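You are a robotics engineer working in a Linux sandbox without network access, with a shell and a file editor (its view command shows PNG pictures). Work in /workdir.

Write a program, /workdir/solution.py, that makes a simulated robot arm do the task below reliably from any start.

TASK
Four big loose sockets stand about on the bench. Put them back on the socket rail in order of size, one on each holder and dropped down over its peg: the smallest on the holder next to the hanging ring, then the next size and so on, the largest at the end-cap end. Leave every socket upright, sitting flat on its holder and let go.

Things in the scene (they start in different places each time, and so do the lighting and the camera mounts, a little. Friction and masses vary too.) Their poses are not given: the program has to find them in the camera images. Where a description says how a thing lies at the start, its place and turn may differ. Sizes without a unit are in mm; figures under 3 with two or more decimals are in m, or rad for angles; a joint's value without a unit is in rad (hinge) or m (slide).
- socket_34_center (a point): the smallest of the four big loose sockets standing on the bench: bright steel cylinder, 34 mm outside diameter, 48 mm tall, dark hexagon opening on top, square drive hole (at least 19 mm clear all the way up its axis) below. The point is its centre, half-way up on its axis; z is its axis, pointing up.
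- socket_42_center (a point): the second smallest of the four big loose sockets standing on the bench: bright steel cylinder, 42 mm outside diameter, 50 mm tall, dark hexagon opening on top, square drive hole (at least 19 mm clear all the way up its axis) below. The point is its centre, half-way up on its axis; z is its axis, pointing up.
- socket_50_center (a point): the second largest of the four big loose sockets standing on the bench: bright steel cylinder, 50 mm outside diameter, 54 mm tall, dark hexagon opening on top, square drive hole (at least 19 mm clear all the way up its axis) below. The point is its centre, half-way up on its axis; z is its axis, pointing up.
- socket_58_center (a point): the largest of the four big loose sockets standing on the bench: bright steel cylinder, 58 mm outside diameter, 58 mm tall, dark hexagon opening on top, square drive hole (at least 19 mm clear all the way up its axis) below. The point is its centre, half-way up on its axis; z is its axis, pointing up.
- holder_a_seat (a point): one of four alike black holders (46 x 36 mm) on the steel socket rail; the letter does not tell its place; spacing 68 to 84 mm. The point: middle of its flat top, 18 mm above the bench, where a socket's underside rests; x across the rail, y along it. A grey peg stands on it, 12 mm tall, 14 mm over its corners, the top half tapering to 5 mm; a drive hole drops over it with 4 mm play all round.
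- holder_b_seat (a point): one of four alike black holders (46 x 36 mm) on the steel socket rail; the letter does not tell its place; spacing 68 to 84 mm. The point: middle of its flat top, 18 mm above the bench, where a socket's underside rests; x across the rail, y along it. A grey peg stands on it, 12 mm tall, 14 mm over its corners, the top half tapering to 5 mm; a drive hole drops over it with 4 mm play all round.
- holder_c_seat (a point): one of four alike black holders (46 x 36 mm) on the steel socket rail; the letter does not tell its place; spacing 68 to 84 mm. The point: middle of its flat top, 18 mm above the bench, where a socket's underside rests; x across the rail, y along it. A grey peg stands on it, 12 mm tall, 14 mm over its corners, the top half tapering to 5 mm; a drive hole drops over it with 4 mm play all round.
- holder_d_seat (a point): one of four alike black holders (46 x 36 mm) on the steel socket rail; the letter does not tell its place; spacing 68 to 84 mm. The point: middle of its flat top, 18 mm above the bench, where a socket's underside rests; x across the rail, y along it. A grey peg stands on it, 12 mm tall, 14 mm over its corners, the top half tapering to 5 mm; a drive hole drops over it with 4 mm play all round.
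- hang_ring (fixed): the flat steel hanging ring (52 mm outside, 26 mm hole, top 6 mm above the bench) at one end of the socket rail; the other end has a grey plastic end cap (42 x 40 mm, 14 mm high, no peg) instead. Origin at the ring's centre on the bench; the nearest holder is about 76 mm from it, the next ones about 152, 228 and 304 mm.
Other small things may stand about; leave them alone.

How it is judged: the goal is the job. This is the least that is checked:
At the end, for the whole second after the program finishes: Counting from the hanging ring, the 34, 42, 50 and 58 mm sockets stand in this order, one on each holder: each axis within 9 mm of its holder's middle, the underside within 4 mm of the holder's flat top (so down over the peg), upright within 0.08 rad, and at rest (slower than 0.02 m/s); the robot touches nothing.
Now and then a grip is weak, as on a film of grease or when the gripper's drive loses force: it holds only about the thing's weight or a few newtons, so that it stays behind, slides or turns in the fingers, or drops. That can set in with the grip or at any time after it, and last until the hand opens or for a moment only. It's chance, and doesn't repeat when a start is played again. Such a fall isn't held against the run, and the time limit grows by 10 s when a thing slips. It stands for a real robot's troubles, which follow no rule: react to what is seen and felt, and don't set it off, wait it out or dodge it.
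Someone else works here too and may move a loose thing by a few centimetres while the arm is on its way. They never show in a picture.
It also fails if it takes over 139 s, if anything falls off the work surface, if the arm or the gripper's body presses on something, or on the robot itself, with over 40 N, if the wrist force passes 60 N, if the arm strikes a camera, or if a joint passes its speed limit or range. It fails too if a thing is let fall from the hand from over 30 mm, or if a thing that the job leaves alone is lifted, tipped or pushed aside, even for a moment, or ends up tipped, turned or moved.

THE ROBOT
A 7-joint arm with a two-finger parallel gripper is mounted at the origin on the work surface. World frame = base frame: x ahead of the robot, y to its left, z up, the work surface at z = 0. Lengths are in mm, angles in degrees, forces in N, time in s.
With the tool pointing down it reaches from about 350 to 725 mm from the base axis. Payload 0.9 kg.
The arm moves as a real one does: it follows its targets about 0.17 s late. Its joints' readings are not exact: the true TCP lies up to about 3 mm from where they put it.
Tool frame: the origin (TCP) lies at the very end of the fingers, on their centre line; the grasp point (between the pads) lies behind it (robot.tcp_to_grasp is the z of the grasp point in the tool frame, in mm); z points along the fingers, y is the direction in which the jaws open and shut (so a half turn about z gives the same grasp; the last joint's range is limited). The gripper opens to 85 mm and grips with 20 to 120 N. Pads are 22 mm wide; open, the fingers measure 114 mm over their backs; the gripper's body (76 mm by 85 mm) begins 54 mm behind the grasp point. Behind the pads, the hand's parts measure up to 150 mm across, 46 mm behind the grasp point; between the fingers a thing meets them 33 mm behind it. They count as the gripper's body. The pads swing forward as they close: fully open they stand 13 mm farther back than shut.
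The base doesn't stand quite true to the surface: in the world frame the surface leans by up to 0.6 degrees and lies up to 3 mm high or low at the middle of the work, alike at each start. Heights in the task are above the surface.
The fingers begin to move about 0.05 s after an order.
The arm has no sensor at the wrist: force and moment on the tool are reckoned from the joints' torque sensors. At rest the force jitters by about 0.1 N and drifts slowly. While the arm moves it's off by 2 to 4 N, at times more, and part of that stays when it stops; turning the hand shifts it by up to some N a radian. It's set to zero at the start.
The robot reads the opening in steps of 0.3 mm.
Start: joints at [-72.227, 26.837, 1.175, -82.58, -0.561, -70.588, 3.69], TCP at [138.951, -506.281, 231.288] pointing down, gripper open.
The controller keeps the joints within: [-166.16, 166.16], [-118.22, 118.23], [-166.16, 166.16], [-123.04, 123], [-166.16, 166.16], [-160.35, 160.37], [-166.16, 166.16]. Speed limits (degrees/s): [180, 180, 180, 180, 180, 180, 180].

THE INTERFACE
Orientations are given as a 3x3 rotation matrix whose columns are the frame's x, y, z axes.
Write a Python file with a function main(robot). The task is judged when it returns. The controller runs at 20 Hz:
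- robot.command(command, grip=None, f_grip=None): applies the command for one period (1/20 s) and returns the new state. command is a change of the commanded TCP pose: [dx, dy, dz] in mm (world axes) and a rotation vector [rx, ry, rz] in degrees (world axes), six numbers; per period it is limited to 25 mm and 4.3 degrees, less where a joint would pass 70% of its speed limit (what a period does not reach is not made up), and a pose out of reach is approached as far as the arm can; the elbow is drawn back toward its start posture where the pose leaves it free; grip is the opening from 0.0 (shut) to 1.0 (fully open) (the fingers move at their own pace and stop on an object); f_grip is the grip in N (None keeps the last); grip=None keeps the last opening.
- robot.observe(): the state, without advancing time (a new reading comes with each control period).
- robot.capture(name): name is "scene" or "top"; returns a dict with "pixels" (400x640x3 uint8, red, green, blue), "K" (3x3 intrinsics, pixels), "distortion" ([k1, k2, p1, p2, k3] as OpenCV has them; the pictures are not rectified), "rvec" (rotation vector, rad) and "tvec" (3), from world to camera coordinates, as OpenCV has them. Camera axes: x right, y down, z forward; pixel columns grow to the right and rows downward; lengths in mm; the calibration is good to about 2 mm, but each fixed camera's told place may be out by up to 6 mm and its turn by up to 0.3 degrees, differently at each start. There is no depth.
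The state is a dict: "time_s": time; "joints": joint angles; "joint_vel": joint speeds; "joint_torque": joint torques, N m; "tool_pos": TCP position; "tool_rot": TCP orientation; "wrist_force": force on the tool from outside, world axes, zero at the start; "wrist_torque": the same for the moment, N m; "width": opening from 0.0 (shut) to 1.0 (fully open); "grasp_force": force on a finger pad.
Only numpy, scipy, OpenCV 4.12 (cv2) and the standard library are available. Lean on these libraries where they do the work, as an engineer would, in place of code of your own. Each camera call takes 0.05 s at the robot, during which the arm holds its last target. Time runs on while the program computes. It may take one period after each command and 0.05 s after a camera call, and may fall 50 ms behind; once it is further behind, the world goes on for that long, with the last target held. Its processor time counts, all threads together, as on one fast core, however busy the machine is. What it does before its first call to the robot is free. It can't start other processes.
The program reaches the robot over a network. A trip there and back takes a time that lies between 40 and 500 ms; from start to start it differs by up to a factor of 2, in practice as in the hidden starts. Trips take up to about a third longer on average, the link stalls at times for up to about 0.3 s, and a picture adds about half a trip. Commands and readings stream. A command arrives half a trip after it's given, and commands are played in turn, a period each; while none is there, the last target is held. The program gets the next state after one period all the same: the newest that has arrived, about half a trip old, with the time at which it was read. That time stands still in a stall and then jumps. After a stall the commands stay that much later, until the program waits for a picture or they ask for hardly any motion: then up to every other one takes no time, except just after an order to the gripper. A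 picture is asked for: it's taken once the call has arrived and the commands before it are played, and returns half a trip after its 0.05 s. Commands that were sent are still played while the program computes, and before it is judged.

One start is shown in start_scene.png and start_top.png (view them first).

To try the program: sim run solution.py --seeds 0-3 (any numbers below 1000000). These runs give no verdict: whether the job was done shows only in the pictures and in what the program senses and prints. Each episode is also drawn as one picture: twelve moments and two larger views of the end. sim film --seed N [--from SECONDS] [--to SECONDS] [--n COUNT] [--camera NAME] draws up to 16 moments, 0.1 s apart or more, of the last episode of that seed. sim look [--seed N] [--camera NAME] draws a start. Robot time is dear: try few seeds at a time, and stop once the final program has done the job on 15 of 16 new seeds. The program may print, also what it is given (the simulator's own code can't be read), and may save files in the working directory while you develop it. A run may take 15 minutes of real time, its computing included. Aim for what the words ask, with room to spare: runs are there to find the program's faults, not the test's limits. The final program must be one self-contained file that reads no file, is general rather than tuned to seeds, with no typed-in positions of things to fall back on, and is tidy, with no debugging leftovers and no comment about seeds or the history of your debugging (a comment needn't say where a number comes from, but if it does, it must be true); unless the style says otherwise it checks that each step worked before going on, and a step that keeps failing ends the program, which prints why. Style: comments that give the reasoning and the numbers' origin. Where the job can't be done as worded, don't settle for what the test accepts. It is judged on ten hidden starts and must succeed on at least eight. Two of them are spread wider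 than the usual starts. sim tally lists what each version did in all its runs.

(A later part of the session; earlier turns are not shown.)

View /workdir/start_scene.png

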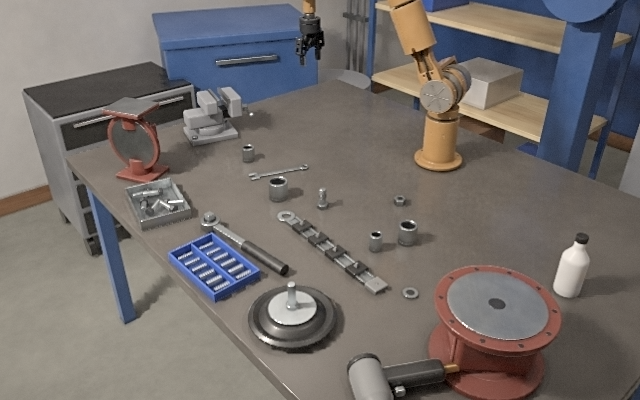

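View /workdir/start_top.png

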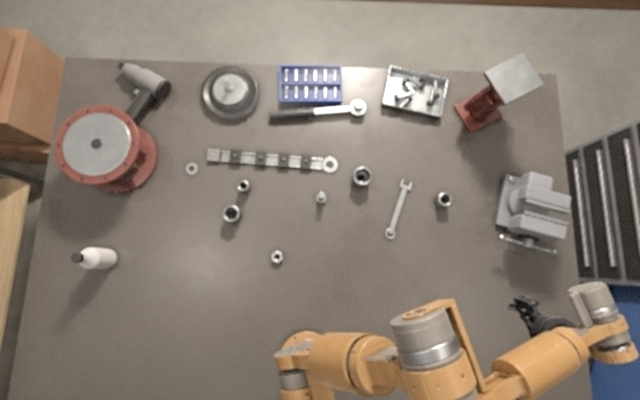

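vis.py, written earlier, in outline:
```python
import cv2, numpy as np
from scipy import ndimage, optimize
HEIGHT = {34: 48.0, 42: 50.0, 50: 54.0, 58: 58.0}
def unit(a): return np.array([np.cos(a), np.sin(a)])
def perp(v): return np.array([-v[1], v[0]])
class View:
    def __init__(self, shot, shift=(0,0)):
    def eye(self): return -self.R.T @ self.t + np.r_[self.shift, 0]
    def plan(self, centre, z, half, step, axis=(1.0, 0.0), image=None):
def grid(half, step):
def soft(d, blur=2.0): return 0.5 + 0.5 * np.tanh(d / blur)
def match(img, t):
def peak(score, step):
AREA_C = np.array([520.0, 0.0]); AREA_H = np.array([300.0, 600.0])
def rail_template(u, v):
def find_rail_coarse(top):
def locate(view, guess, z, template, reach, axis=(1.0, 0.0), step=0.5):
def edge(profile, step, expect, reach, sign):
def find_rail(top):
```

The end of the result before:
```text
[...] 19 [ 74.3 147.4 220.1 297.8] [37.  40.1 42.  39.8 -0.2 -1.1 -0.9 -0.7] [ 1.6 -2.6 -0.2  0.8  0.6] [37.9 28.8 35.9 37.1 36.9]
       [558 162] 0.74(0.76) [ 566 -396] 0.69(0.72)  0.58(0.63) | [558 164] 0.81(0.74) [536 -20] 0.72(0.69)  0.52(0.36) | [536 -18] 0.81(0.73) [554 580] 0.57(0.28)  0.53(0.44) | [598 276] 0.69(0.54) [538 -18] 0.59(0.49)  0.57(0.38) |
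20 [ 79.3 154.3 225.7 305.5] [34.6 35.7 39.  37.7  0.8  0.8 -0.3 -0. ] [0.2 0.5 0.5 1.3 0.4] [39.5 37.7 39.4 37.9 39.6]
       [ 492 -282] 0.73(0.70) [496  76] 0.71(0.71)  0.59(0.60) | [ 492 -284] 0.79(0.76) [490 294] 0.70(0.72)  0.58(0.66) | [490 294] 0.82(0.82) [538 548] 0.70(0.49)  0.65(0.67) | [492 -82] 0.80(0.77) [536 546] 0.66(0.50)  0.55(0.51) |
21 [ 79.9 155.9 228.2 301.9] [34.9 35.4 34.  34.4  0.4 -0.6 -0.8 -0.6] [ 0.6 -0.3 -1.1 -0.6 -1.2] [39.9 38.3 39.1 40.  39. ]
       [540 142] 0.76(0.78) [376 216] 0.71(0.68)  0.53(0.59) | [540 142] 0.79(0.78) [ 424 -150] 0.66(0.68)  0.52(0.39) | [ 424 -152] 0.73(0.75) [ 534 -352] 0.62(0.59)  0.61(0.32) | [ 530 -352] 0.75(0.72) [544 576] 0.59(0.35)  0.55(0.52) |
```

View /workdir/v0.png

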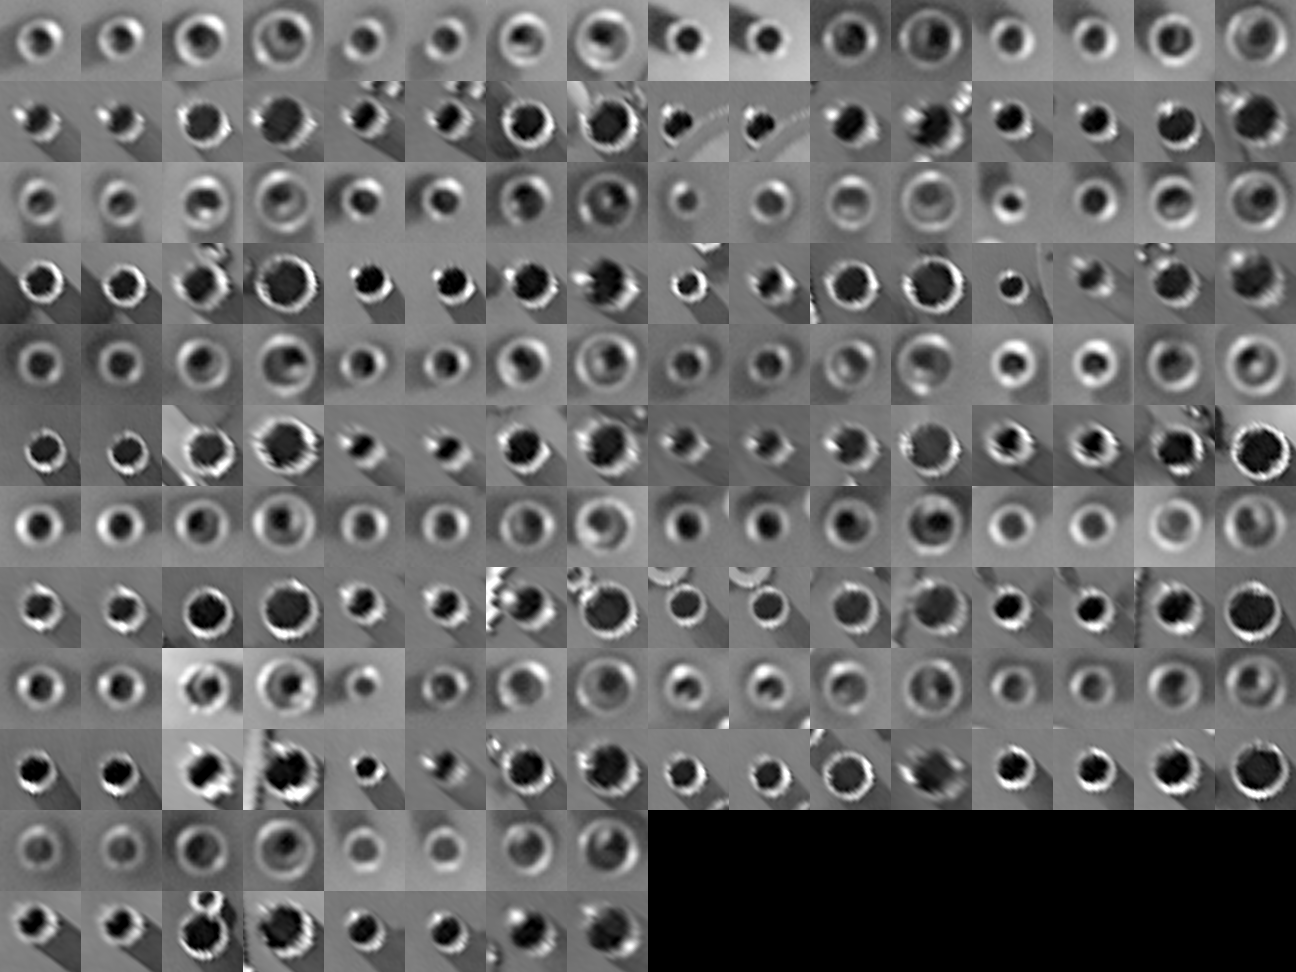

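```bash
cd /workdir; cat > t3.py <<'E'
from vis import *
import pickle,time
rows=[]
for s in (0,5,9,12,14,16,17,19,6):
    d=pickle.load(open(f'd/seed{s:02d}.pkl','rb'))
    top,sc=View(d['top'][0]),View(d['scene'][0])
    ring,axis,along,dbg,off,wid=find_rail(top)
    u,v=grid(30,.5); T=soft(6.5 - abs(np.hypot(u, v) - 19.5))
    r2,_=locate(sc,ring,6,T,35); sc.shift=ring-r2
    o=[]
    for V in top,sc:
        im=V.plan(ring+190*axis,18,(220,32),.5,axis).T.copy()
        lo,hi=np.percentile(im,[1,99]); im=cv2.cvtColor(((im-lo)/(hi-lo)*255).clip(0,255).astype('u1'),cv2.COLOR_GRAY2BGR)
        for a in along:
            for e in (-18,0,18):
                x=int(round((a+e+30)*2)); cv2.line(im,(x,0),(x,22),(0,0,255),1);cv2.line(im,(x,106),(x,128),(0,0,255),1)
        o.append(im)
    rows.append(np.hstack(o))
cv2.imwrite('v0.png',np.vstack(rows))
E
python3 t3.py
```

View /workdir/v0.png

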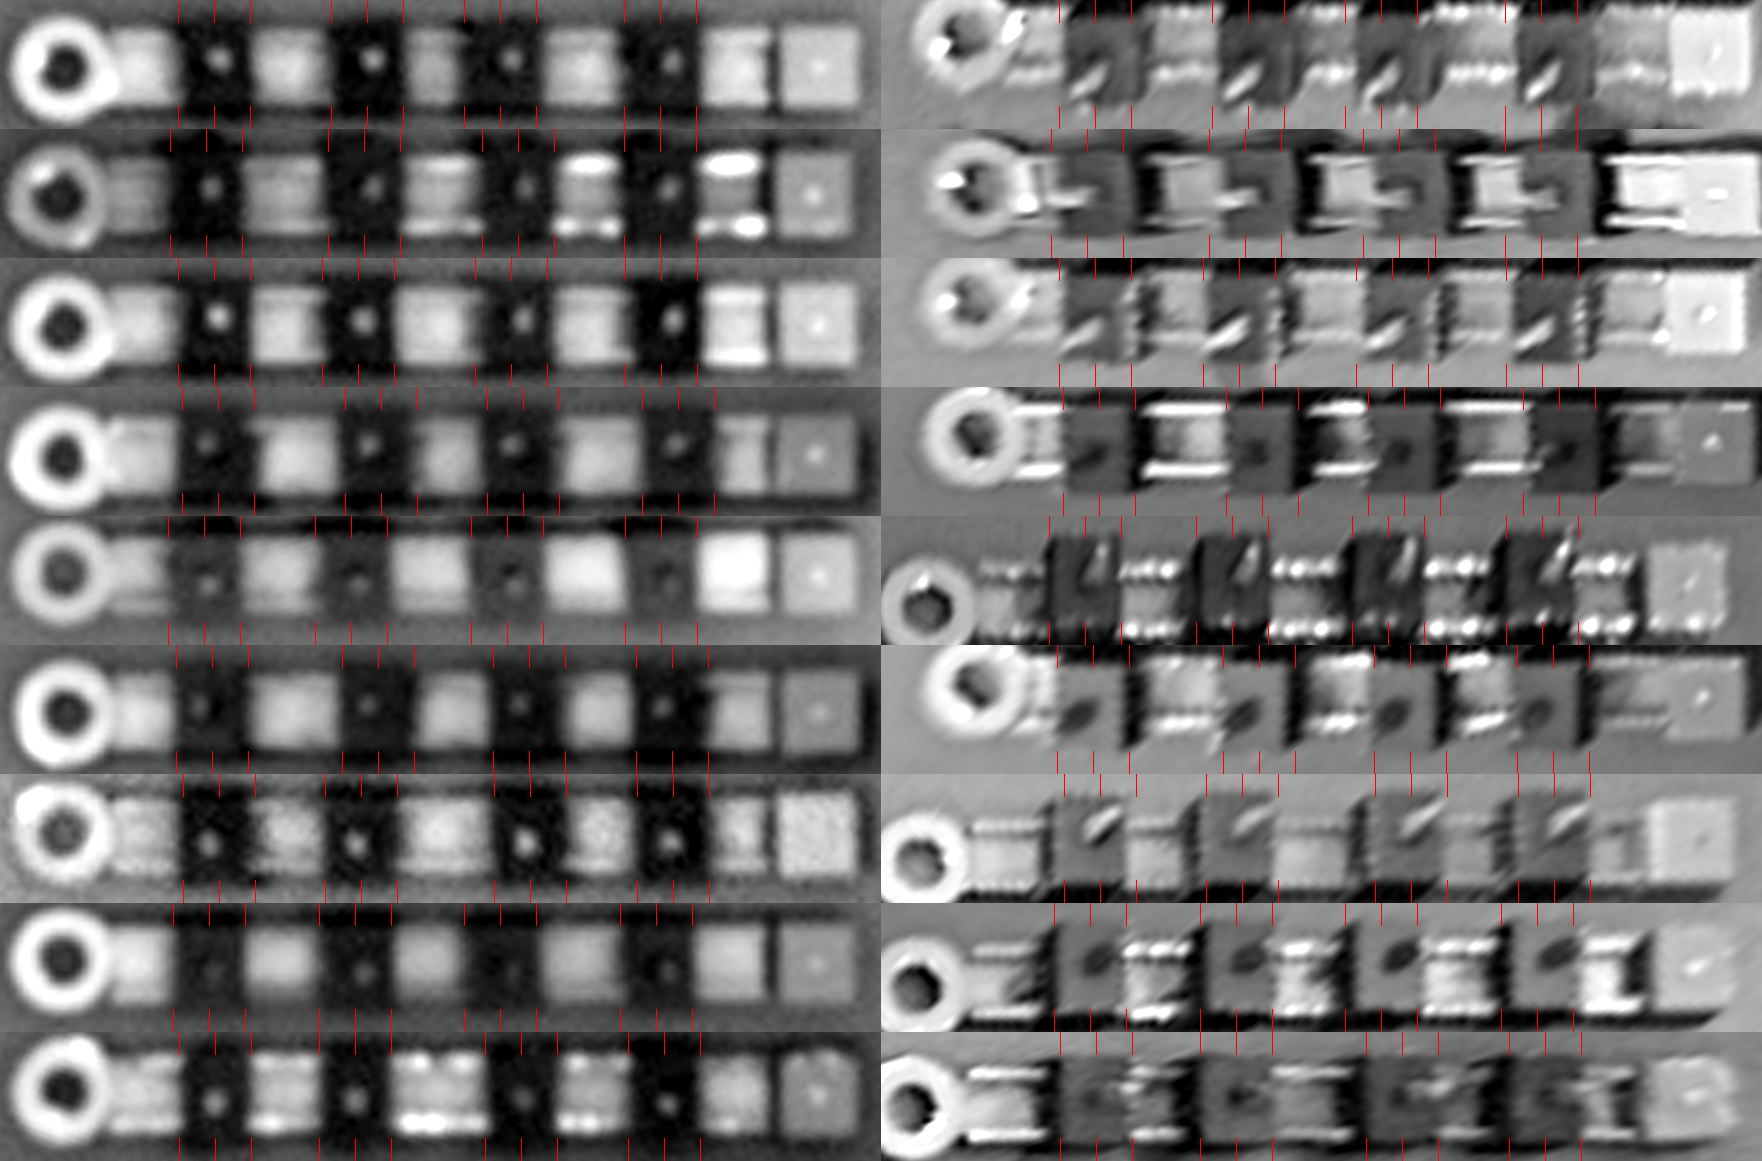

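```bash
cd /workdir; cat > t4.py <<'E'
from vis import *
import pickle,time
np.set_printoptions(precision=1,suppress=True,linewidth=220,sign=' ',floatmode='fixed')
for s in range(22):
    d=pickle.load(open(f'd/seed{s:02d}.pkl','rb'))
    top=View(d['top'][0])
    ring,axis,along,dbg,off,wid=find_rail(top)
    R=[]
    for a in along:
        p=ring+a*axis+np.median(off)*perp(axis)
        im=top.plan(p,16,(34,20),.5,axis)
        v=np.arange(-40,41)*.5
        im=top.plan(p,14,(34,20),.5,axis)
        E=[[edge(im[:,abs(v-c)<=w].mean(1),.5,sg*19,6,sg) for sg in(-1,1)] for c,w in((-14,2),(0,6),(14,2))]
        E=np.array(E)
        pr=im[:,abs(v)<=14].mean(1); g=ndimage.gaussian_filter1d(pr,2,order=1)
        x=np.arange(-68,69)*.5; dark=np.percentile(pr[abs(x)<14],30)
        sh=[-g[(x<-12)&(x>-26)].min()/(pr[x<-20].max()-dark)*100,g[(x>12)&(x<26)].max()/(pr[x>20].max()-dark)*100]
        pg,_=peak(cv2.GaussianBlur(top.plan(p,26,14,.5,axis),(0,0),2)[12:-12,12:-12],.5)
        lo,hi=max(E[0,0],E[2,0]),min(E[0,1],E[2,1])
        R.append([E[1,1]-E[1,0],hi-lo,(hi+lo)/2,E[1].mean(),sh[0]-sh[1],pg[0]])
    print(s,*np.array(R).T)
E
python3 t4.py
```

```text
0 [ 36.1  40.7  44.1  42.4] [ 34.2  36.5  43.6  43.2] [ 1.9  0.4  0.1 -0.1] [ 0.5 -0.5 -0.2  0.3] [-1.9 -1.8  0.1 -0.8] [ 3.5  3.5  5.5  5.5]
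1 [ 41.3  36.5  38.3  38.0] [ 35.2  34.4  35.0  34.3] [-0.9 -0.5 -0.9 -1.9] [ 1.2 -0.1 -0.2  0.2] [ 2.1  1.3  1.2  1.7] [-3.0 -1.5 -2.5 -2.5]
2 [ 37.4  37.9  45.6  39.0] [ 34.5  39.4  37.8  39.0] [ 1.5 -0.9  0.4  2.1] [ 0.2  0.3 -2.2  0.6] [-1.8 -1.6 -1.6 -1.6] [ 3.5  3.0  5.0  3.5]
3 [ 36.9  35.0  40.3  37.6] [ 35.3  35.0  35.6  36.2] [-1.3 -0.2 -1.9  0.6] [-0.2  0.2  0.8  0.1] [ 0.9  1.1  1.1  0.9] [-3.5 -2.0 -4.0 -1.0]
4 [ 36.1  35.1  35.8  35.4] [ 35.8  32.3  34.6  35.3] [-0.6  0.3 -0.0  0.2] [ 0.5 -0.0  0.4  0.4] [-0.3  0.4 -0.6 -0.2] [ 1.5 -0.5  0.5  0.5]
5 [ 38.4  42.6  39.6  42.6] [ 37.2  38.2  36.4  38.3] [-0.0  1.9  0.2  0.4] [ 0.7 -0.1 -0.0  0.4] [-0.9 -0.2 -1.3  0.0] [ 2.0  4.0  2.5  2.5]
6 [ 36.0  36.7  35.6  37.1] [ 33.2  35.4  34.8  34.3] [-0.6  0.2  0.6 -0.3] [ 0.0 -0.5 -0.0  0.6] [ 0.3  0.7 -0.5  0.0] [ 1.0  0.0  1.0  1.0]
7 [ 34.8  33.8  33.7  33.6] [ 34.6  32.5  34.1  32.6] [-0.3 -0.0 -0.3 -0.4] [-0.2 -0.1  0.3  0.1] [ 0.2  0.1  0.0 -0.1] [ 8.0  0.0 -1.0  0.5]
8 [ 35.5  35.3  35.3  35.4] [ 35.8  34.8  39.9  35.9] [-0.2  0.0  1.0 -0.3] [-0.2 -0.2 -0.0  0.4] [ 0.1  0.0  0.4 -0.2] [-1.5 -1.0 -2.0 -0.5]
9 [ 35.2  37.8  45.5  42.9] [ 37.8  35.3  36.5  35.2] [-0.1  1.2  4.4  3.6] [ 0.8 -0.7 -0.7  0.2] [-2.5 -2.0 -1.8 -2.5] [ 2.5  2.5  6.0  5.0]
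10 [ 39.1  37.6  36.7  37.1] [ 36.9  34.3  35.5  36.3] [ 0.0 -0.5  0.1 -1.0] [-0.5 -0.2 -0.4  0.6] [ 0.8  0.4  0.7  0.8] [-1.5 -1.0 -0.5 -1.5]
11 [ 34.9  34.7  34.1  33.7] [ 33.9  34.1  34.1  34.6] [-0.5 -0.2 -0.2  0.3] [-0.4  0.2  0.2  0.2] [ 0.7  0.1  0.4 -1.9] [-1.5 -2.0 -1.0  0.5]
12 [ 43.4  44.0  45.2  35.4] [ 36.4  38.3  37.8  38.1] [-2.7 -2.8 -0.8  0.5] [ 0.3  0.0  0.7 -0.7] [ 1.3  1.8  1.4  1.1] [-6.0 -7.0 -7.5 -2.5]
13 [ 39.9  38.7  36.7  38.8] [ 37.0  35.8  34.9  35.9] [-1.6 -0.8 -0.2 -1.1] [ 0.2  0.5  0.4  0.5] [ 0.9  1.3  2.0  1.0] [-4.0 -3.5 -2.5 -2.5]
14 [ 38.8  41.5  39.2  37.9] [ 35.1  35.5  39.1  35.7] [ 0.1  2.8  0.1  0.8] [-0.9 -0.1  0.1  0.1] [-0.9 -1.8  0.3 -0.5] [ 3.0  4.5  4.0  4.0]
15 [ 37.4  35.8  37.6  35.8] [ 36.0  34.5  35.3  35.4] [-0.5 -0.7 -0.5 -0.2] [ 0.1  0.0  1.0  0.3] [-0.1  1.5  0.1  1.2] [-1.0 -1.5 -1.5 -1.5]
16 [ 40.0  42.0  41.1  41.1] [ 38.9  41.1  36.2  38.1] [-1.3 -0.6 -3.0 -1.1] [-0.1  0.1 -0.4  0.5] [ 0.6  1.0  1.8  1.7] [-5.0 -5.0 -5.0 -5.0]
17 [ 45.2  41.4  40.6  41.3] [ 34.4  37.3  33.9  37.0] [-3.4 -0.5  0.6 -0.0] [ 1.7  1.7  0.8  0.6] [ 2.0  1.6  0.5  0.8] [-5.5 -3.0 -3.5 -3.0]
18 [ 34.9  35.4  35.1  35.7] [ 36.3  30.3  33.4  32.7] [ 0.3  0.4 -0.0  0.3] [-0.5  0.1  0.5 -0.2] [ 0.3  0.1 -1.9 -0.8] [-8.0  6.0 -1.5  0.5]
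19 [ 37.0  40.3  42.2  40.3] [ 35.4  39.7  39.5  33.9] [ 0.6  0.7  0.7  2.7] [ 0.1 -0.0  0.1  0.3] [-1.9 -2.4 -1.0 -1.5] [ 3.5  4.0  5.5  5.0]
20 [ 34.4  35.9  40.4  38.1] [ 33.8  35.3  34.6  34.9] [-0.3 -0.1  2.5  1.4] [-0.3 -0.1 -0.8 -0.1] [ 0.9  0.6 -1.3 -1.4] [ 1.0  1.5  4.0  3.5]
21 [ 34.4  34.5  34.1  34.5] [ 35.2  35.0  32.6  34.4] [-0.1 -0.4 -0.5  0.1] [-0.5 -0.4 -0.0  0.1] [ 0.4  0.1  0.5 -0.0] [-2.0 -5.5 -2.0 -2.0]
```

```bash
cd /workdir; cat >> vis.py <<'E'

def fit_rim(view, p, z, r):
    step = 0.5
    ang = np.linspace(0, 2 * np.pi, 36, endpoint=False)
    dirs = unit(ang).T
    half = 44
    img = np.log(np.maximum(view.plan(p, z, half, step), 10))
    c = np.zeros(2)
    for reach in (5.0, 3.5, 3.0):
        radii = r + np.arange(-12, 12.01, step)
        pts = (c[:, None, None] + dirs.T[:, :, None] * radii + half) / step
        polar = ndimage.map_coordinates(img, pts, order=1, mode="nearest")
        ridge = -ndimage.gaussian_filter1d(polar, 1.6 / step, order=2, axis=1, truncate=5) / step ** 2
        ridge[:, abs(radii - r) > reach] = -1
        i = ridge.argmax(1); strength = ridge.max(1)
        A = np.c_[dirs, np.ones(len(ang))]; w = np.ones(len(ang))
        for _ in range(4):
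            x = np.linalg.lstsq(A * w[:, None], radii[i] * w, rcond=None)[0]
            res = radii[i] - A @ x
            w = 1 / np.sqrt(1 + (res / 1.0) ** 2)
        c = c + x[:2]; r = x[2]
    return p + c, r, np.mean(abs(res)), np.percentile(strength, 20), np.median(strength)
E
cat > t5.py <<'E'
from vis import *
import pickle,time
np.set_printoptions(precision=1,suppress=True,linewidth=200)
for s in range(22):
    d=pickle.load(open(f'd/seed{s:02d}.pkl','rb'))
    top,sc=View(d['top'][0]),View(d['scene'][0])
    ring,axis,along,dbg,off,wid=find_rail(top)
    u,v=grid(30,.5); T=soft(6.5 - abs(np.hypot(u, v) - 19.5))
    r2,_=locate(sc,ring,6,T,35); sc.shift=ring-r2
    S=np.max([match(top.plan(AREA_C,52,AREA_H,2),rim_template(D,2)) for D in (30,36,42,50,58)],0)
    A=np.max([match(sc.plan(AREA_C,h,AREA_H,2),rim_template(D*.9,2)) for D,h in HEIGHT.items()],0)
    A=cv2.dilate(A,cv2.getStructuringElement(cv2.MORPH_ELLIPSE,(13,13)))
    S0=S.copy(); S=(S+A)/2
    print(s)
    for k in range(6):
        p,q=peak(S,2); i=tuple((p/2+np.array(S.shape)//2).astype(int)); cv2.circle(S,(int(i[1]),int(i[0])),18,-1,-1)
        p=p+AREA_C
        F=[fit_rim(top,p,52,r) for r in (14,17.5,21.5,25)]
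        f=max(F,key=lambda f:f[4]/(1+f[2]))
        D=min(HEIGHT,key=lambda D:abs(D*.43-f[1]))
        f=fit_rim(top,f[0],HEIGHT[D],f[1])
        g,q2=locate(sc,f[0],HEIGHT[D],rim_template(D*.92,.5),14)
        print('   ',f[0],'%.2f top %.2f r %.1f res %.2f s20 %.0f s50 %.0f'%(q,S0[i],f[1],f[2],f[3]*1000,f[4]*1000),D,g-f[0],'%.2f'%q2)
E
python3 t5.py
```

```text
0
    [439.9 172. ] 0.82 top 0.79 r 12.8 res 1.06 s20 25 s50 31 34 [ 6. -7.] 0.42
    [456.3 -69.6] 0.77 top 0.78 r 15.8 res 1.06 s20 24 s50 27 34 [-5.5  2.5] 0.66
    [ 595.9 -242.8] 0.73 top 0.76 r 12.6 res 1.20 s20 27 s50 32 34 [-14.  -12.5] 0.39
    [551.1 563.8] 0.70 top 0.51 r 18.4 res 1.96 s20 8 s50 11 42 [-14. -14.] 0.48
    [ 586.  -150.6] 0.66 top 0.85 r 14.1 res 0.82 s20 12 s50 13 34 [-8. 12.] 0.49
    [614.4 361.2] 0.52 top 0.74 r 12.2 res 0.49 s20 14 s50 16 34 [ 5. 14.] 0.43
1
    [ 580.8 -256.8] 0.82 top 0.83 r 15.3 res 0.73 s20 25 s50 27 34 [-6.  1.] 0.73
    [ 464.3 -187.3] 0.80 top 0.83 r 11.3 res 0.86 s20 22 s50 29 34 [-2.5  4.5] 0.77
    [605.  375.6] 0.80 top 0.79 r 11.6 res 0.96 s20 14 s50 15 34 [ -1. -13.] 0.84
    [439.4 212.2] 0.77 top 0.71 r 15.0 res 1.51 s20 13 s50 26 34 [  5.5 -11.5] 0.50
    [395.  139.1] 0.77 top 0.73 r 25.6 res 0.75 s20 18 s50 22 58 [1.  4.5] 0.84
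    [530.9 563.7] 0.67 top 0.47 r 16.1 res 1.12 s20 3 s50 5 34 [10.5  5. ] 0.36
2
    [405.5 449.7] 0.84 top 0.86 r 13.2 res 0.46 s20 44 s50 51 34 [ 1.5 -8. ] 0.65
    [ 522.3 -246.1] 0.80 top 0.82 r 19.9 res 1.04 s20 26 s50 28 50 [4.  2.5] 0.79
    [468.2 157.9] 0.74 top 0.72 r 8.9 res 0.70 s20 44 s50 61 34 [ 3.5 -5. ] 0.77
    [ 390.3 -256.6] 0.71 top 0.77 r 25.5 res 0.84 s20 28 s50 32 58 [7.5 4.5] 0.66
    [512.6 535.5] 0.58 top 0.31 r 15.6 res 1.43 s20 6 s50 10 34 [-1.5  5. ] 0.44
    [ 603.9 -221. ] 0.51 top 0.82 r 18.3 res 1.55 s20 11 s50 13 42 [-14.   7.] 0.25
3
    [513.7  91. ] 0.83 top 0.81 r 15.1 res 1.01 s20 27 s50 30 34 [-2. -1.] 0.66
    [435.4 386.2] 0.81 top 0.85 r 19.0 res 0.93 s20 28 s50 34 42 [ 3.  -3.5] 0.59
    [ 482.4 -305. ] 0.76 top 0.78 r 10.3 res 0.63 s20 40 s50 45 34 [-2.  -1.5] 0.75
    [ 430. -132.] 0.73 top 0.74 r 26.0 res 0.56 s20 21 s50 24 58 [1.5 1.5] 0.77
    [527.8 577. ] 0.63 top 0.36 r 16.4 res 1.45 s20 6 s50 12 34 [-14. -10.] 0.34
    [614.1 249.5] 0.51 top 0.85 r 13.0 res 0.19 s20 18 s50 19 34 [-9.5 14. ] 0.28
4
    [574.2 203.3] 0.83 top 0.83 r 15.1 res 1.15 s20 20 s50 27 34 [-4.  2.] 0.59
    [ 536.7 -321.1] 0.74 top 0.75 r 9.9 res 0.86 s20 32 s50 37 34 [-1.5 -6. ] 0.76
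    [ 416.7 -183.1] 0.72 top 0.66 r 20.1 res 0.84 s20 20 s50 24 42 [ -8. -10.] 0.62
    [547.2 116.7] 0.71 top 0.69 r 25.4 res 0.81 s20 17 s50 23 58 [1. 3.] 0.78
    [521.  576.2] 0.67 top 0.49 r 17.1 res 1.56 s20 3 s50 6 42 [-14.  -4.] 0.17
    [622.6 -91.4] 0.56 top 0.84 r 17.8 res 1.07 s20 11 s50 13 42 [ 4. 14.] 0.23
5
    [473.4 364.5] 0.80 top 0.78 r 14.2 res 0.77 s20 32 s50 39 34 [-0.5  3. ] 0.60
    [519.  114.1] 0.79 top 0.75 r 19.5 res 1.22 s20 23 s50 27 50 [-1.5  7. ] 0.83
    [463.6  13.3] 0.76 top 0.74 r 9.9 res 1.06 s20 29 s50 37 34 [-2.5  3.5] 0.81
    [ 557.8 -357.8] 0.71 top 0.72 r 10.7 res 1.81 s20 26 s50 39 34 [-11. -14.] 0.33
    [561.8 575.9] 0.69 top 0.49 r 15.3 res 1.42 s20 9 s50 12 34 [-13. -14.] 0.40
    [ 502.  -144.9] 0.57 top 0.83 r 14.4 res 1.09 s20 12 s50 13 34 [-14.   7.] 0.34
6
    [521.3 283. ] 0.80 top 0.76 r 12.2 res 0.59 s20 24 s50 27 34 [1.5 1. ] 0.86
    [ 351.2 -258.4] 0.77 top 0.77 r 15.7 res 0.73 s20 24 s50 29 34 [-4.  -2.5] 0.68
    [518.3   0.7] 0.76 top 0.70 r 21.0 res 0.73 s20 18 s50 22 50 [-1.  1.] 0.87
    [531.3 100.1] 0.73 top 0.74 r 25.8 res 0.66 s20 17 s50 22 58 [2.  2.5] 0.78
    [536.8 570.4] 0.72 top 0.58 r 17.6 res 1.59 s20 4 s50 6 42 [ -9. -14.] 0.53
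    [662.5  81.4] 0.58 top 0.84 r 13.2 res 0.68 s20 12 s50 13 34 [ 12.  -11.5] 0.45
7
    [564.6 397. ] 0.81 top 0.76 r 9.0 res 0.82 s20 41 s50 47 34 [3.  0.5] 0.89
    [505.4  22.1] 0.80 top 0.80 r 19.7 res 1.06 s20 22 s50 25 42 [-6. -9.] 0.59
    [ 513.3 -270.7] 0.78 top 0.82 r 14.5 res 0.64 s20 30 s50 37 34 [-6. -6.] 0.64
    [ 358.  -224.2] 0.74 top 0.76 r 25.3 res 0.71 s20 23 s50 28 58 [-2.5 -2. ] 0.75
    [586.7 276.1] 0.63 top 0.87 r 13.9 res 0.69 s20 12 s50 13 34 [-14. -14.] 0.29
    [544.  571.4] 0.62 top 0.33 r 23.4 res 1.65 s20 5 s50 9 58 [-1.5 -9.5] 0.92
8
    [497.8 365.4] 0.85 top 0.85 r 15.4 res 1.00 s20 32 s50 36 34 [6.5 0.5] 0.59
    [ 494.5 -107.7] 0.79 top 0.75 r 8.6 res 0.70 s20 46 s50 56 34 [0. 2.] 0.82
    [420.2  81.4] 0.76 top 0.76 r 11.1 res 1.13 s20 33 s50 37 34 [2. 9.] 0.45
    [ 604.  -322.4] 0.75 top 0.73 r 24.0 res 1.52 s20 24 s50 27 58 [-2.5  0.5] 0.82
    [338.7 134.8] 0.66 top 0.73 r 14.8 res 1.16 s20 5 s50 7 34 [5.  1.5] 0.59
    [524.7 550.3] 0.63 top 0.37 r 26.1 res 1.58 s20 5 s50 8 58 [ 0.5 -5.5] 0.90
9
    [558.3 285.9] 0.81 top 0.74 r 8.8 res 0.82 s20 38 s50 43 34 [-0.5 -3. ] 0.91
    [ 334.1 -282.5] 0.80 top 0.84 r 15.1 res 0.88 s20 27 s50 35 34 [0.5 2.5] 0.75
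    [442.  111.5] 0.79 top 0.76 r 21.0 res 0.87 s20 21 s50 27 50 [2.  1.5] 0.85
    [ 434.1 -224.2] 0.73 top 0.69 r 25.7 res 0.81 s20 20 s50 24 58 [3. 2.] 0.81
    [561.  567.6] 0.59 top 0.32 r 19.9 res 1.73 s20 4 s50 8 50 [-14. -13.] 0.64
    [ 540.  -167.7] 0.54 top 0.86 r 13.9 res 0.82 s20 11 s50 14 34 [ 14. -13.] 0.39
10
    [ 467.3 -392.5] 0.79 top 0.83 r 15.8 res 0.85 s20 27 s50 29 34 [-5.  -1.5] 0.68
    [513.7 344.4] 0.77 top 0.71 r 11.4 res 0.98 s20 28 s50 33 34 [0. 1.] 0.85
    [542.8 573.3] 0.70 top 0.52 r 17.4 res 1.46 s20 5 s50 7 42 [-14.  -10.5] 0.29
    [ 431.4 -187.4] 0.70 top 0.62 r 21.2 res 0.57 s20 17 s50 22 50 [-1.  3.] 0.80
    [481.3 165.4] 0.67 top 0.64 r 25.8 res 0.70 s20 18 s50 22 58 [1. 4.] 0.75
    [672.2 165.8] 0.63 top 0.83 r 17.4 res 1.71 s20 10 s50 12 42 [14. -5.] 0.38
11
    [ 418.3 -396. ] 0.83 top 0.84 r 14.3 res 1.10 s20 28 s50 35 34 [-8.  -3.5] 0.71
    [392.9 134.4] 0.78 top 0.78 r 20.3 res 1.19 s20 23 s50 27 50 [2.5 2.5] 0.81
    [432.8 -68. ] 0.77 top 0.71 r 9.8 res 1.04 s20 30 s50 36 34 [0. 1.] 0.85
    [605.2 284.5] 0.74 top 0.77 r 24.1 res 1.34 s20 21 s50 23 58 [4.5 4.5] 0.78
    [523.5 566.8] 0.63 top 0.36 r 11.7 res 1.45 s20 7 s50 10 34 [-14.    1.5] 0.18
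    [ 521.4 -196.8] 0.61 top 0.85 r 13.7 res 0.85 s20 11 s50 13 34 [-6.5 11. ] 0.39
12
    [453.4 342.7] 0.84 top 0.83 r 18.4 res 1.43 s20 22 s50 29 42 [ 2.5 -4. ] 0.57
    [430.5 -93.4] 0.83 top 0.83 r 13.3 res 0.91 s20 32 s50 44 34 [-0.5  0. ] 0.65
    [ 451.9 -319.7] 0.76 top 0.78 r 8.0 res 0.46 s20 56 s50 65 34 [-1.  -0.5] 0.74
    [451.3 135.8] 0.72 top 0.70 r 9.9 res 1.20 s20 33 s50 39 34 [-9.5  7. ] 0.42
    [592.5 560.8] 0.68 top 0.50 r 13.8 res 1.55 s20 7 s50 10 34 [7.5 7.5] 0.15
    [ 591.4 -127.1] 0.60 top 0.86 r 13.3 res 0.79 s20 13 s50 14 34 [0.5 5.5] 0.36
13
    [479.  -70.7] 0.79 top 0.78 r 16.3 res 1.05 s20 22 s50 28 34 [-4.5  2.5] 0.68
    [443.9   8.4] 0.78 top 0.77 r 10.7 res 0.77 s20 33 s50 35 34 [-2.  1.] 0.79
    [ 481.7 -230.9] 0.75 top 0.75 r 21.1 res 0.88 s20 22 s50 28 50 [-2.5  2.5] 0.76
    [482.9 262.6] 0.73 top 0.73 r 25.2 res 0.66 s20 19 s50 24 58 [1.5 4.5] 0.79
    [537.3 568.5] 0.63 top 0.38 r 26.2 res 2.06 s20 3 s50 6 58 [ -1. -10.] 0.91
    [325.4 103.3] 0.51 top 0.76 r 13.5 res 1.46 s20 8 s50 9 34 [14.  -1.5] 0.26
14
    [609.2 327.5] 0.85 top 0.83 r 13.8 res 1.04 s20 31 s50 34 34 [ 2.5 -6. ] 0.61
    [421.2 145.8] 0.83 top 0.81 r 16.6 res 1.37 s20 23 s50 31 42 [-4. -4.] 0.57
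    [427.1 -67.3] 0.82 top 0.81 r 10.0 res 0.80 s20 38 s50 44 34 [1.  3.5] 0.83
    [ 438.4 -239.1] 0.77 top 0.77 r 25.4 res 0.71 s20 24 s50 29 58 [3. 4.] 0.81
    [550.3 579.9] 0.64 top 0.38 r 13.2 res 1.14 s20 2 s50 13 34 [-14.   -2.5] 0.35
    [510.1 255.9] 0.56 top 0.87 r 16.8 res 1.49 s20 13 s50 14 34 [-1.5 -9.5] 0.28
15
    [457.3  33.3] 0.85 top 0.83 r 16.3 res 0.77 s20 27 s50 28 34 [ 1. -4.] 0.72
    [ 429.9 -149.3] 0.81 top 0.81 r 21.3 res 0.81 s20 17 s50 23 50 [2.5 1. ] 0.84
    [ 495.5 -407.7] 0.73 top 0.84 r 11.7 res 0.54 s20 23 s50 27 34 [-1.5  0.5] 0.61
    [447.5 410.1] 0.71 top 0.67 r 25.5 res 0.95 s20 19 s50 25 58 [ 7.  -3.5] 0.80
    [560.6 585.4] 0.65 top 0.39 r 10.5 res 1.47 s20 3 s50 7 34 [-12.5  -9. ] 0.41
    [ 531.2 -199.5] 0.64 top 0.88 r 12.9 res 0.16 s20 17 s50 19 34 [-10.    1.5] 0.41
16
    [381.2 270.3] 0.83 top 0.81 r 14.5 res 1.28 s20 32 s50 38 34 [ 2.5 -9.5] 0.68
    [ 384.1 -413.7] 0.79 top 0.78 r 18.0 res 1.28 s20 25 s50 32 42 [-4.5 -4.5] 0.67
    [ 370.5 -204.9] 0.74 top 0.75 r 10.6 res 0.68 s20 35 s50 41 34 [-14.  -6.] 0.44
    [395.9 165.4] 0.73 top 0.72 r 10.6 res 0.86 s20 31 s50 38 34 [ 2.  -4.5] 0.76
    [535.2 562.2] 0.67 top 0.45 r 26.7 res 1.61 s20 3 s50 7 58 [ -4. -13.] 0.89
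    [ 721.  -138.8] 0.61 top 0.43 r 14.0 res 1.25 s20 2 s50 4 34 [-7.5 -1.5] 0.52
17
    [430.1 293.7] 0.82 top 0.76 r 11.5 res 0.70 s20 26 s50 32 34 [0.  2.5] 0.88
    [375.5 186.7] 0.78 top 0.74 r 21.1 res 1.16 s20 18 s50 27 50 [0. 4.] 0.86
    [457.4 -68.1] 0.75 top 0.74 r 25.7 res 0.91 s20 18 s50 20 58 [-1.5  3.5] 0.79
    [ 379.4 -292.8] 0.73 top 0.78 r 15.9 res 0.66 s20 26 s50 33 34 [-7.5  0. ] 0.65
    [512.2 569.6] 0.66 top 0.44 r 16.4 res 1.40 s20 6 s50 8 34 [-14.  -13.5] 0.34
    [588.6 322.3] 0.54 top 0.75 r 12.1 res 0.74 s20 14 s50 16 34 [ 6.5 -7.5] 0.34
18
    [501.9 194.5] 0.81 top 0.74 r 14.3 res 1.00 s20 26 s50 29 34 [ 3. -6.] 0.66
    [555.1 242.5] 0.78 top 0.75 r 20.2 res 1.14 s20 19 s50 22 50 [ 5. -1.] 0.85
    [ 414.  -449.5] 0.77 top 0.79 r 24.9 res 0.88 s20 22 s50 30 58 [3.5 1.5] 0.78
    [483.5 -83. ] 0.77 top 0.78 r 10.3 res 0.99 s20 29 s50 35 34 [ 1. -2.] 0.77
    [560.5 572.5] 0.70 top 0.53 r 18.1 res 1.68 s20 5 s50 8 42 [-14. -14.] 0.43
    [ 550.3 -214.5] 0.66 top 0.86 r 14.3 res 0.78 s20 12 s50 13 34 [ 7. -2.] 0.14
19
    [557.5 165.4] 0.84 top 0.80 r 16.3 res 0.68 s20 21 s50 27 34 [ 0.5 -4. ] 0.62
    [536.8 -17.2] 0.79 top 0.73 r 20.7 res 0.85 s20 19 s50 25 50 [-2.  -1.5] 0.86
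    [ 566.  -395.3] 0.77 top 0.82 r 7.9 res 0.52 s20 54 s50 60 34 [-7.  -7.5] 0.74
    [591.2 270.6] 0.70 top 0.70 r 13.2 res 1.44 s20 24 s50 29 34 [-10.5  11. ] 0.45
    [557.9 583.4] 0.61 top 0.38 r 14.4 res 1.28 s20 3 s50 8 34 [13.5  1.5] 0.46
    [ 785.  -128.3] 0.58 top 0.41 r 15.9 res 1.28 s20 3 s50 5 34 [-0.5 -6.5] 0.49
20
    [495.7  77.8] 0.81 top 0.82 r 8.8 res 0.96 s20 31 s50 44 34 [-2.5 -4.5] 0.81
    [ 489.8 -283.7] 0.81 top 0.77 r 16.8 res 0.58 s20 22 s50 25 42 [-5. -2.] 0.86
    [489.8 294.5] 0.79 top 0.82 r 19.9 res 1.24 s20 28 s50 31 50 [ 3.  -0.5] 0.81
    [489.7 -81.4] 0.74 top 0.76 r 11.1 res 1.25 s20 22 s50 35 34 [-14.  -3.] 0.36
    [543.7 544.3] 0.71 top 0.52 r 21.9 res 1.53 s20 3 s50 6 50 [-14.   6.] 0.79
    [ 747.7 -154.4] 0.63 top 0.54 r 14.1 res 1.42 s20 5 s50 8 34 [-5.5 -6.5] 0.48
21
    [538.4 141.2] 0.83 top 0.83 r 16.7 res 0.77 s20 22 s50 26 42 [2.5 2. ] 0.84
    [375.5 214.5] 0.77 top 0.75 r 12.1 res 0.72 s20 27 s50 33 34 [4.5 2. ] 0.78
    [ 421.  -152.6] 0.73 top 0.75 r 21.0 res 0.81 s20 23 s50 28 50 [4.5 4. ] 0.72
    [ 526.6 -353.2] 0.71 top 0.72 r 24.9 res 1.04 s20 20 s50 29 58 [3. 3.] 0.73
    [546.4 586.3] 0.62 top 0.34 r 18.5 res 1.52 s20 5 s50 9 42 [-14.  -12.5] 0.47
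    [501.5 124.4] 0.57 top 0.69 r 23.5 res 1.31 s20 5 s50 7 58 [-6.  7.] 0.38
```

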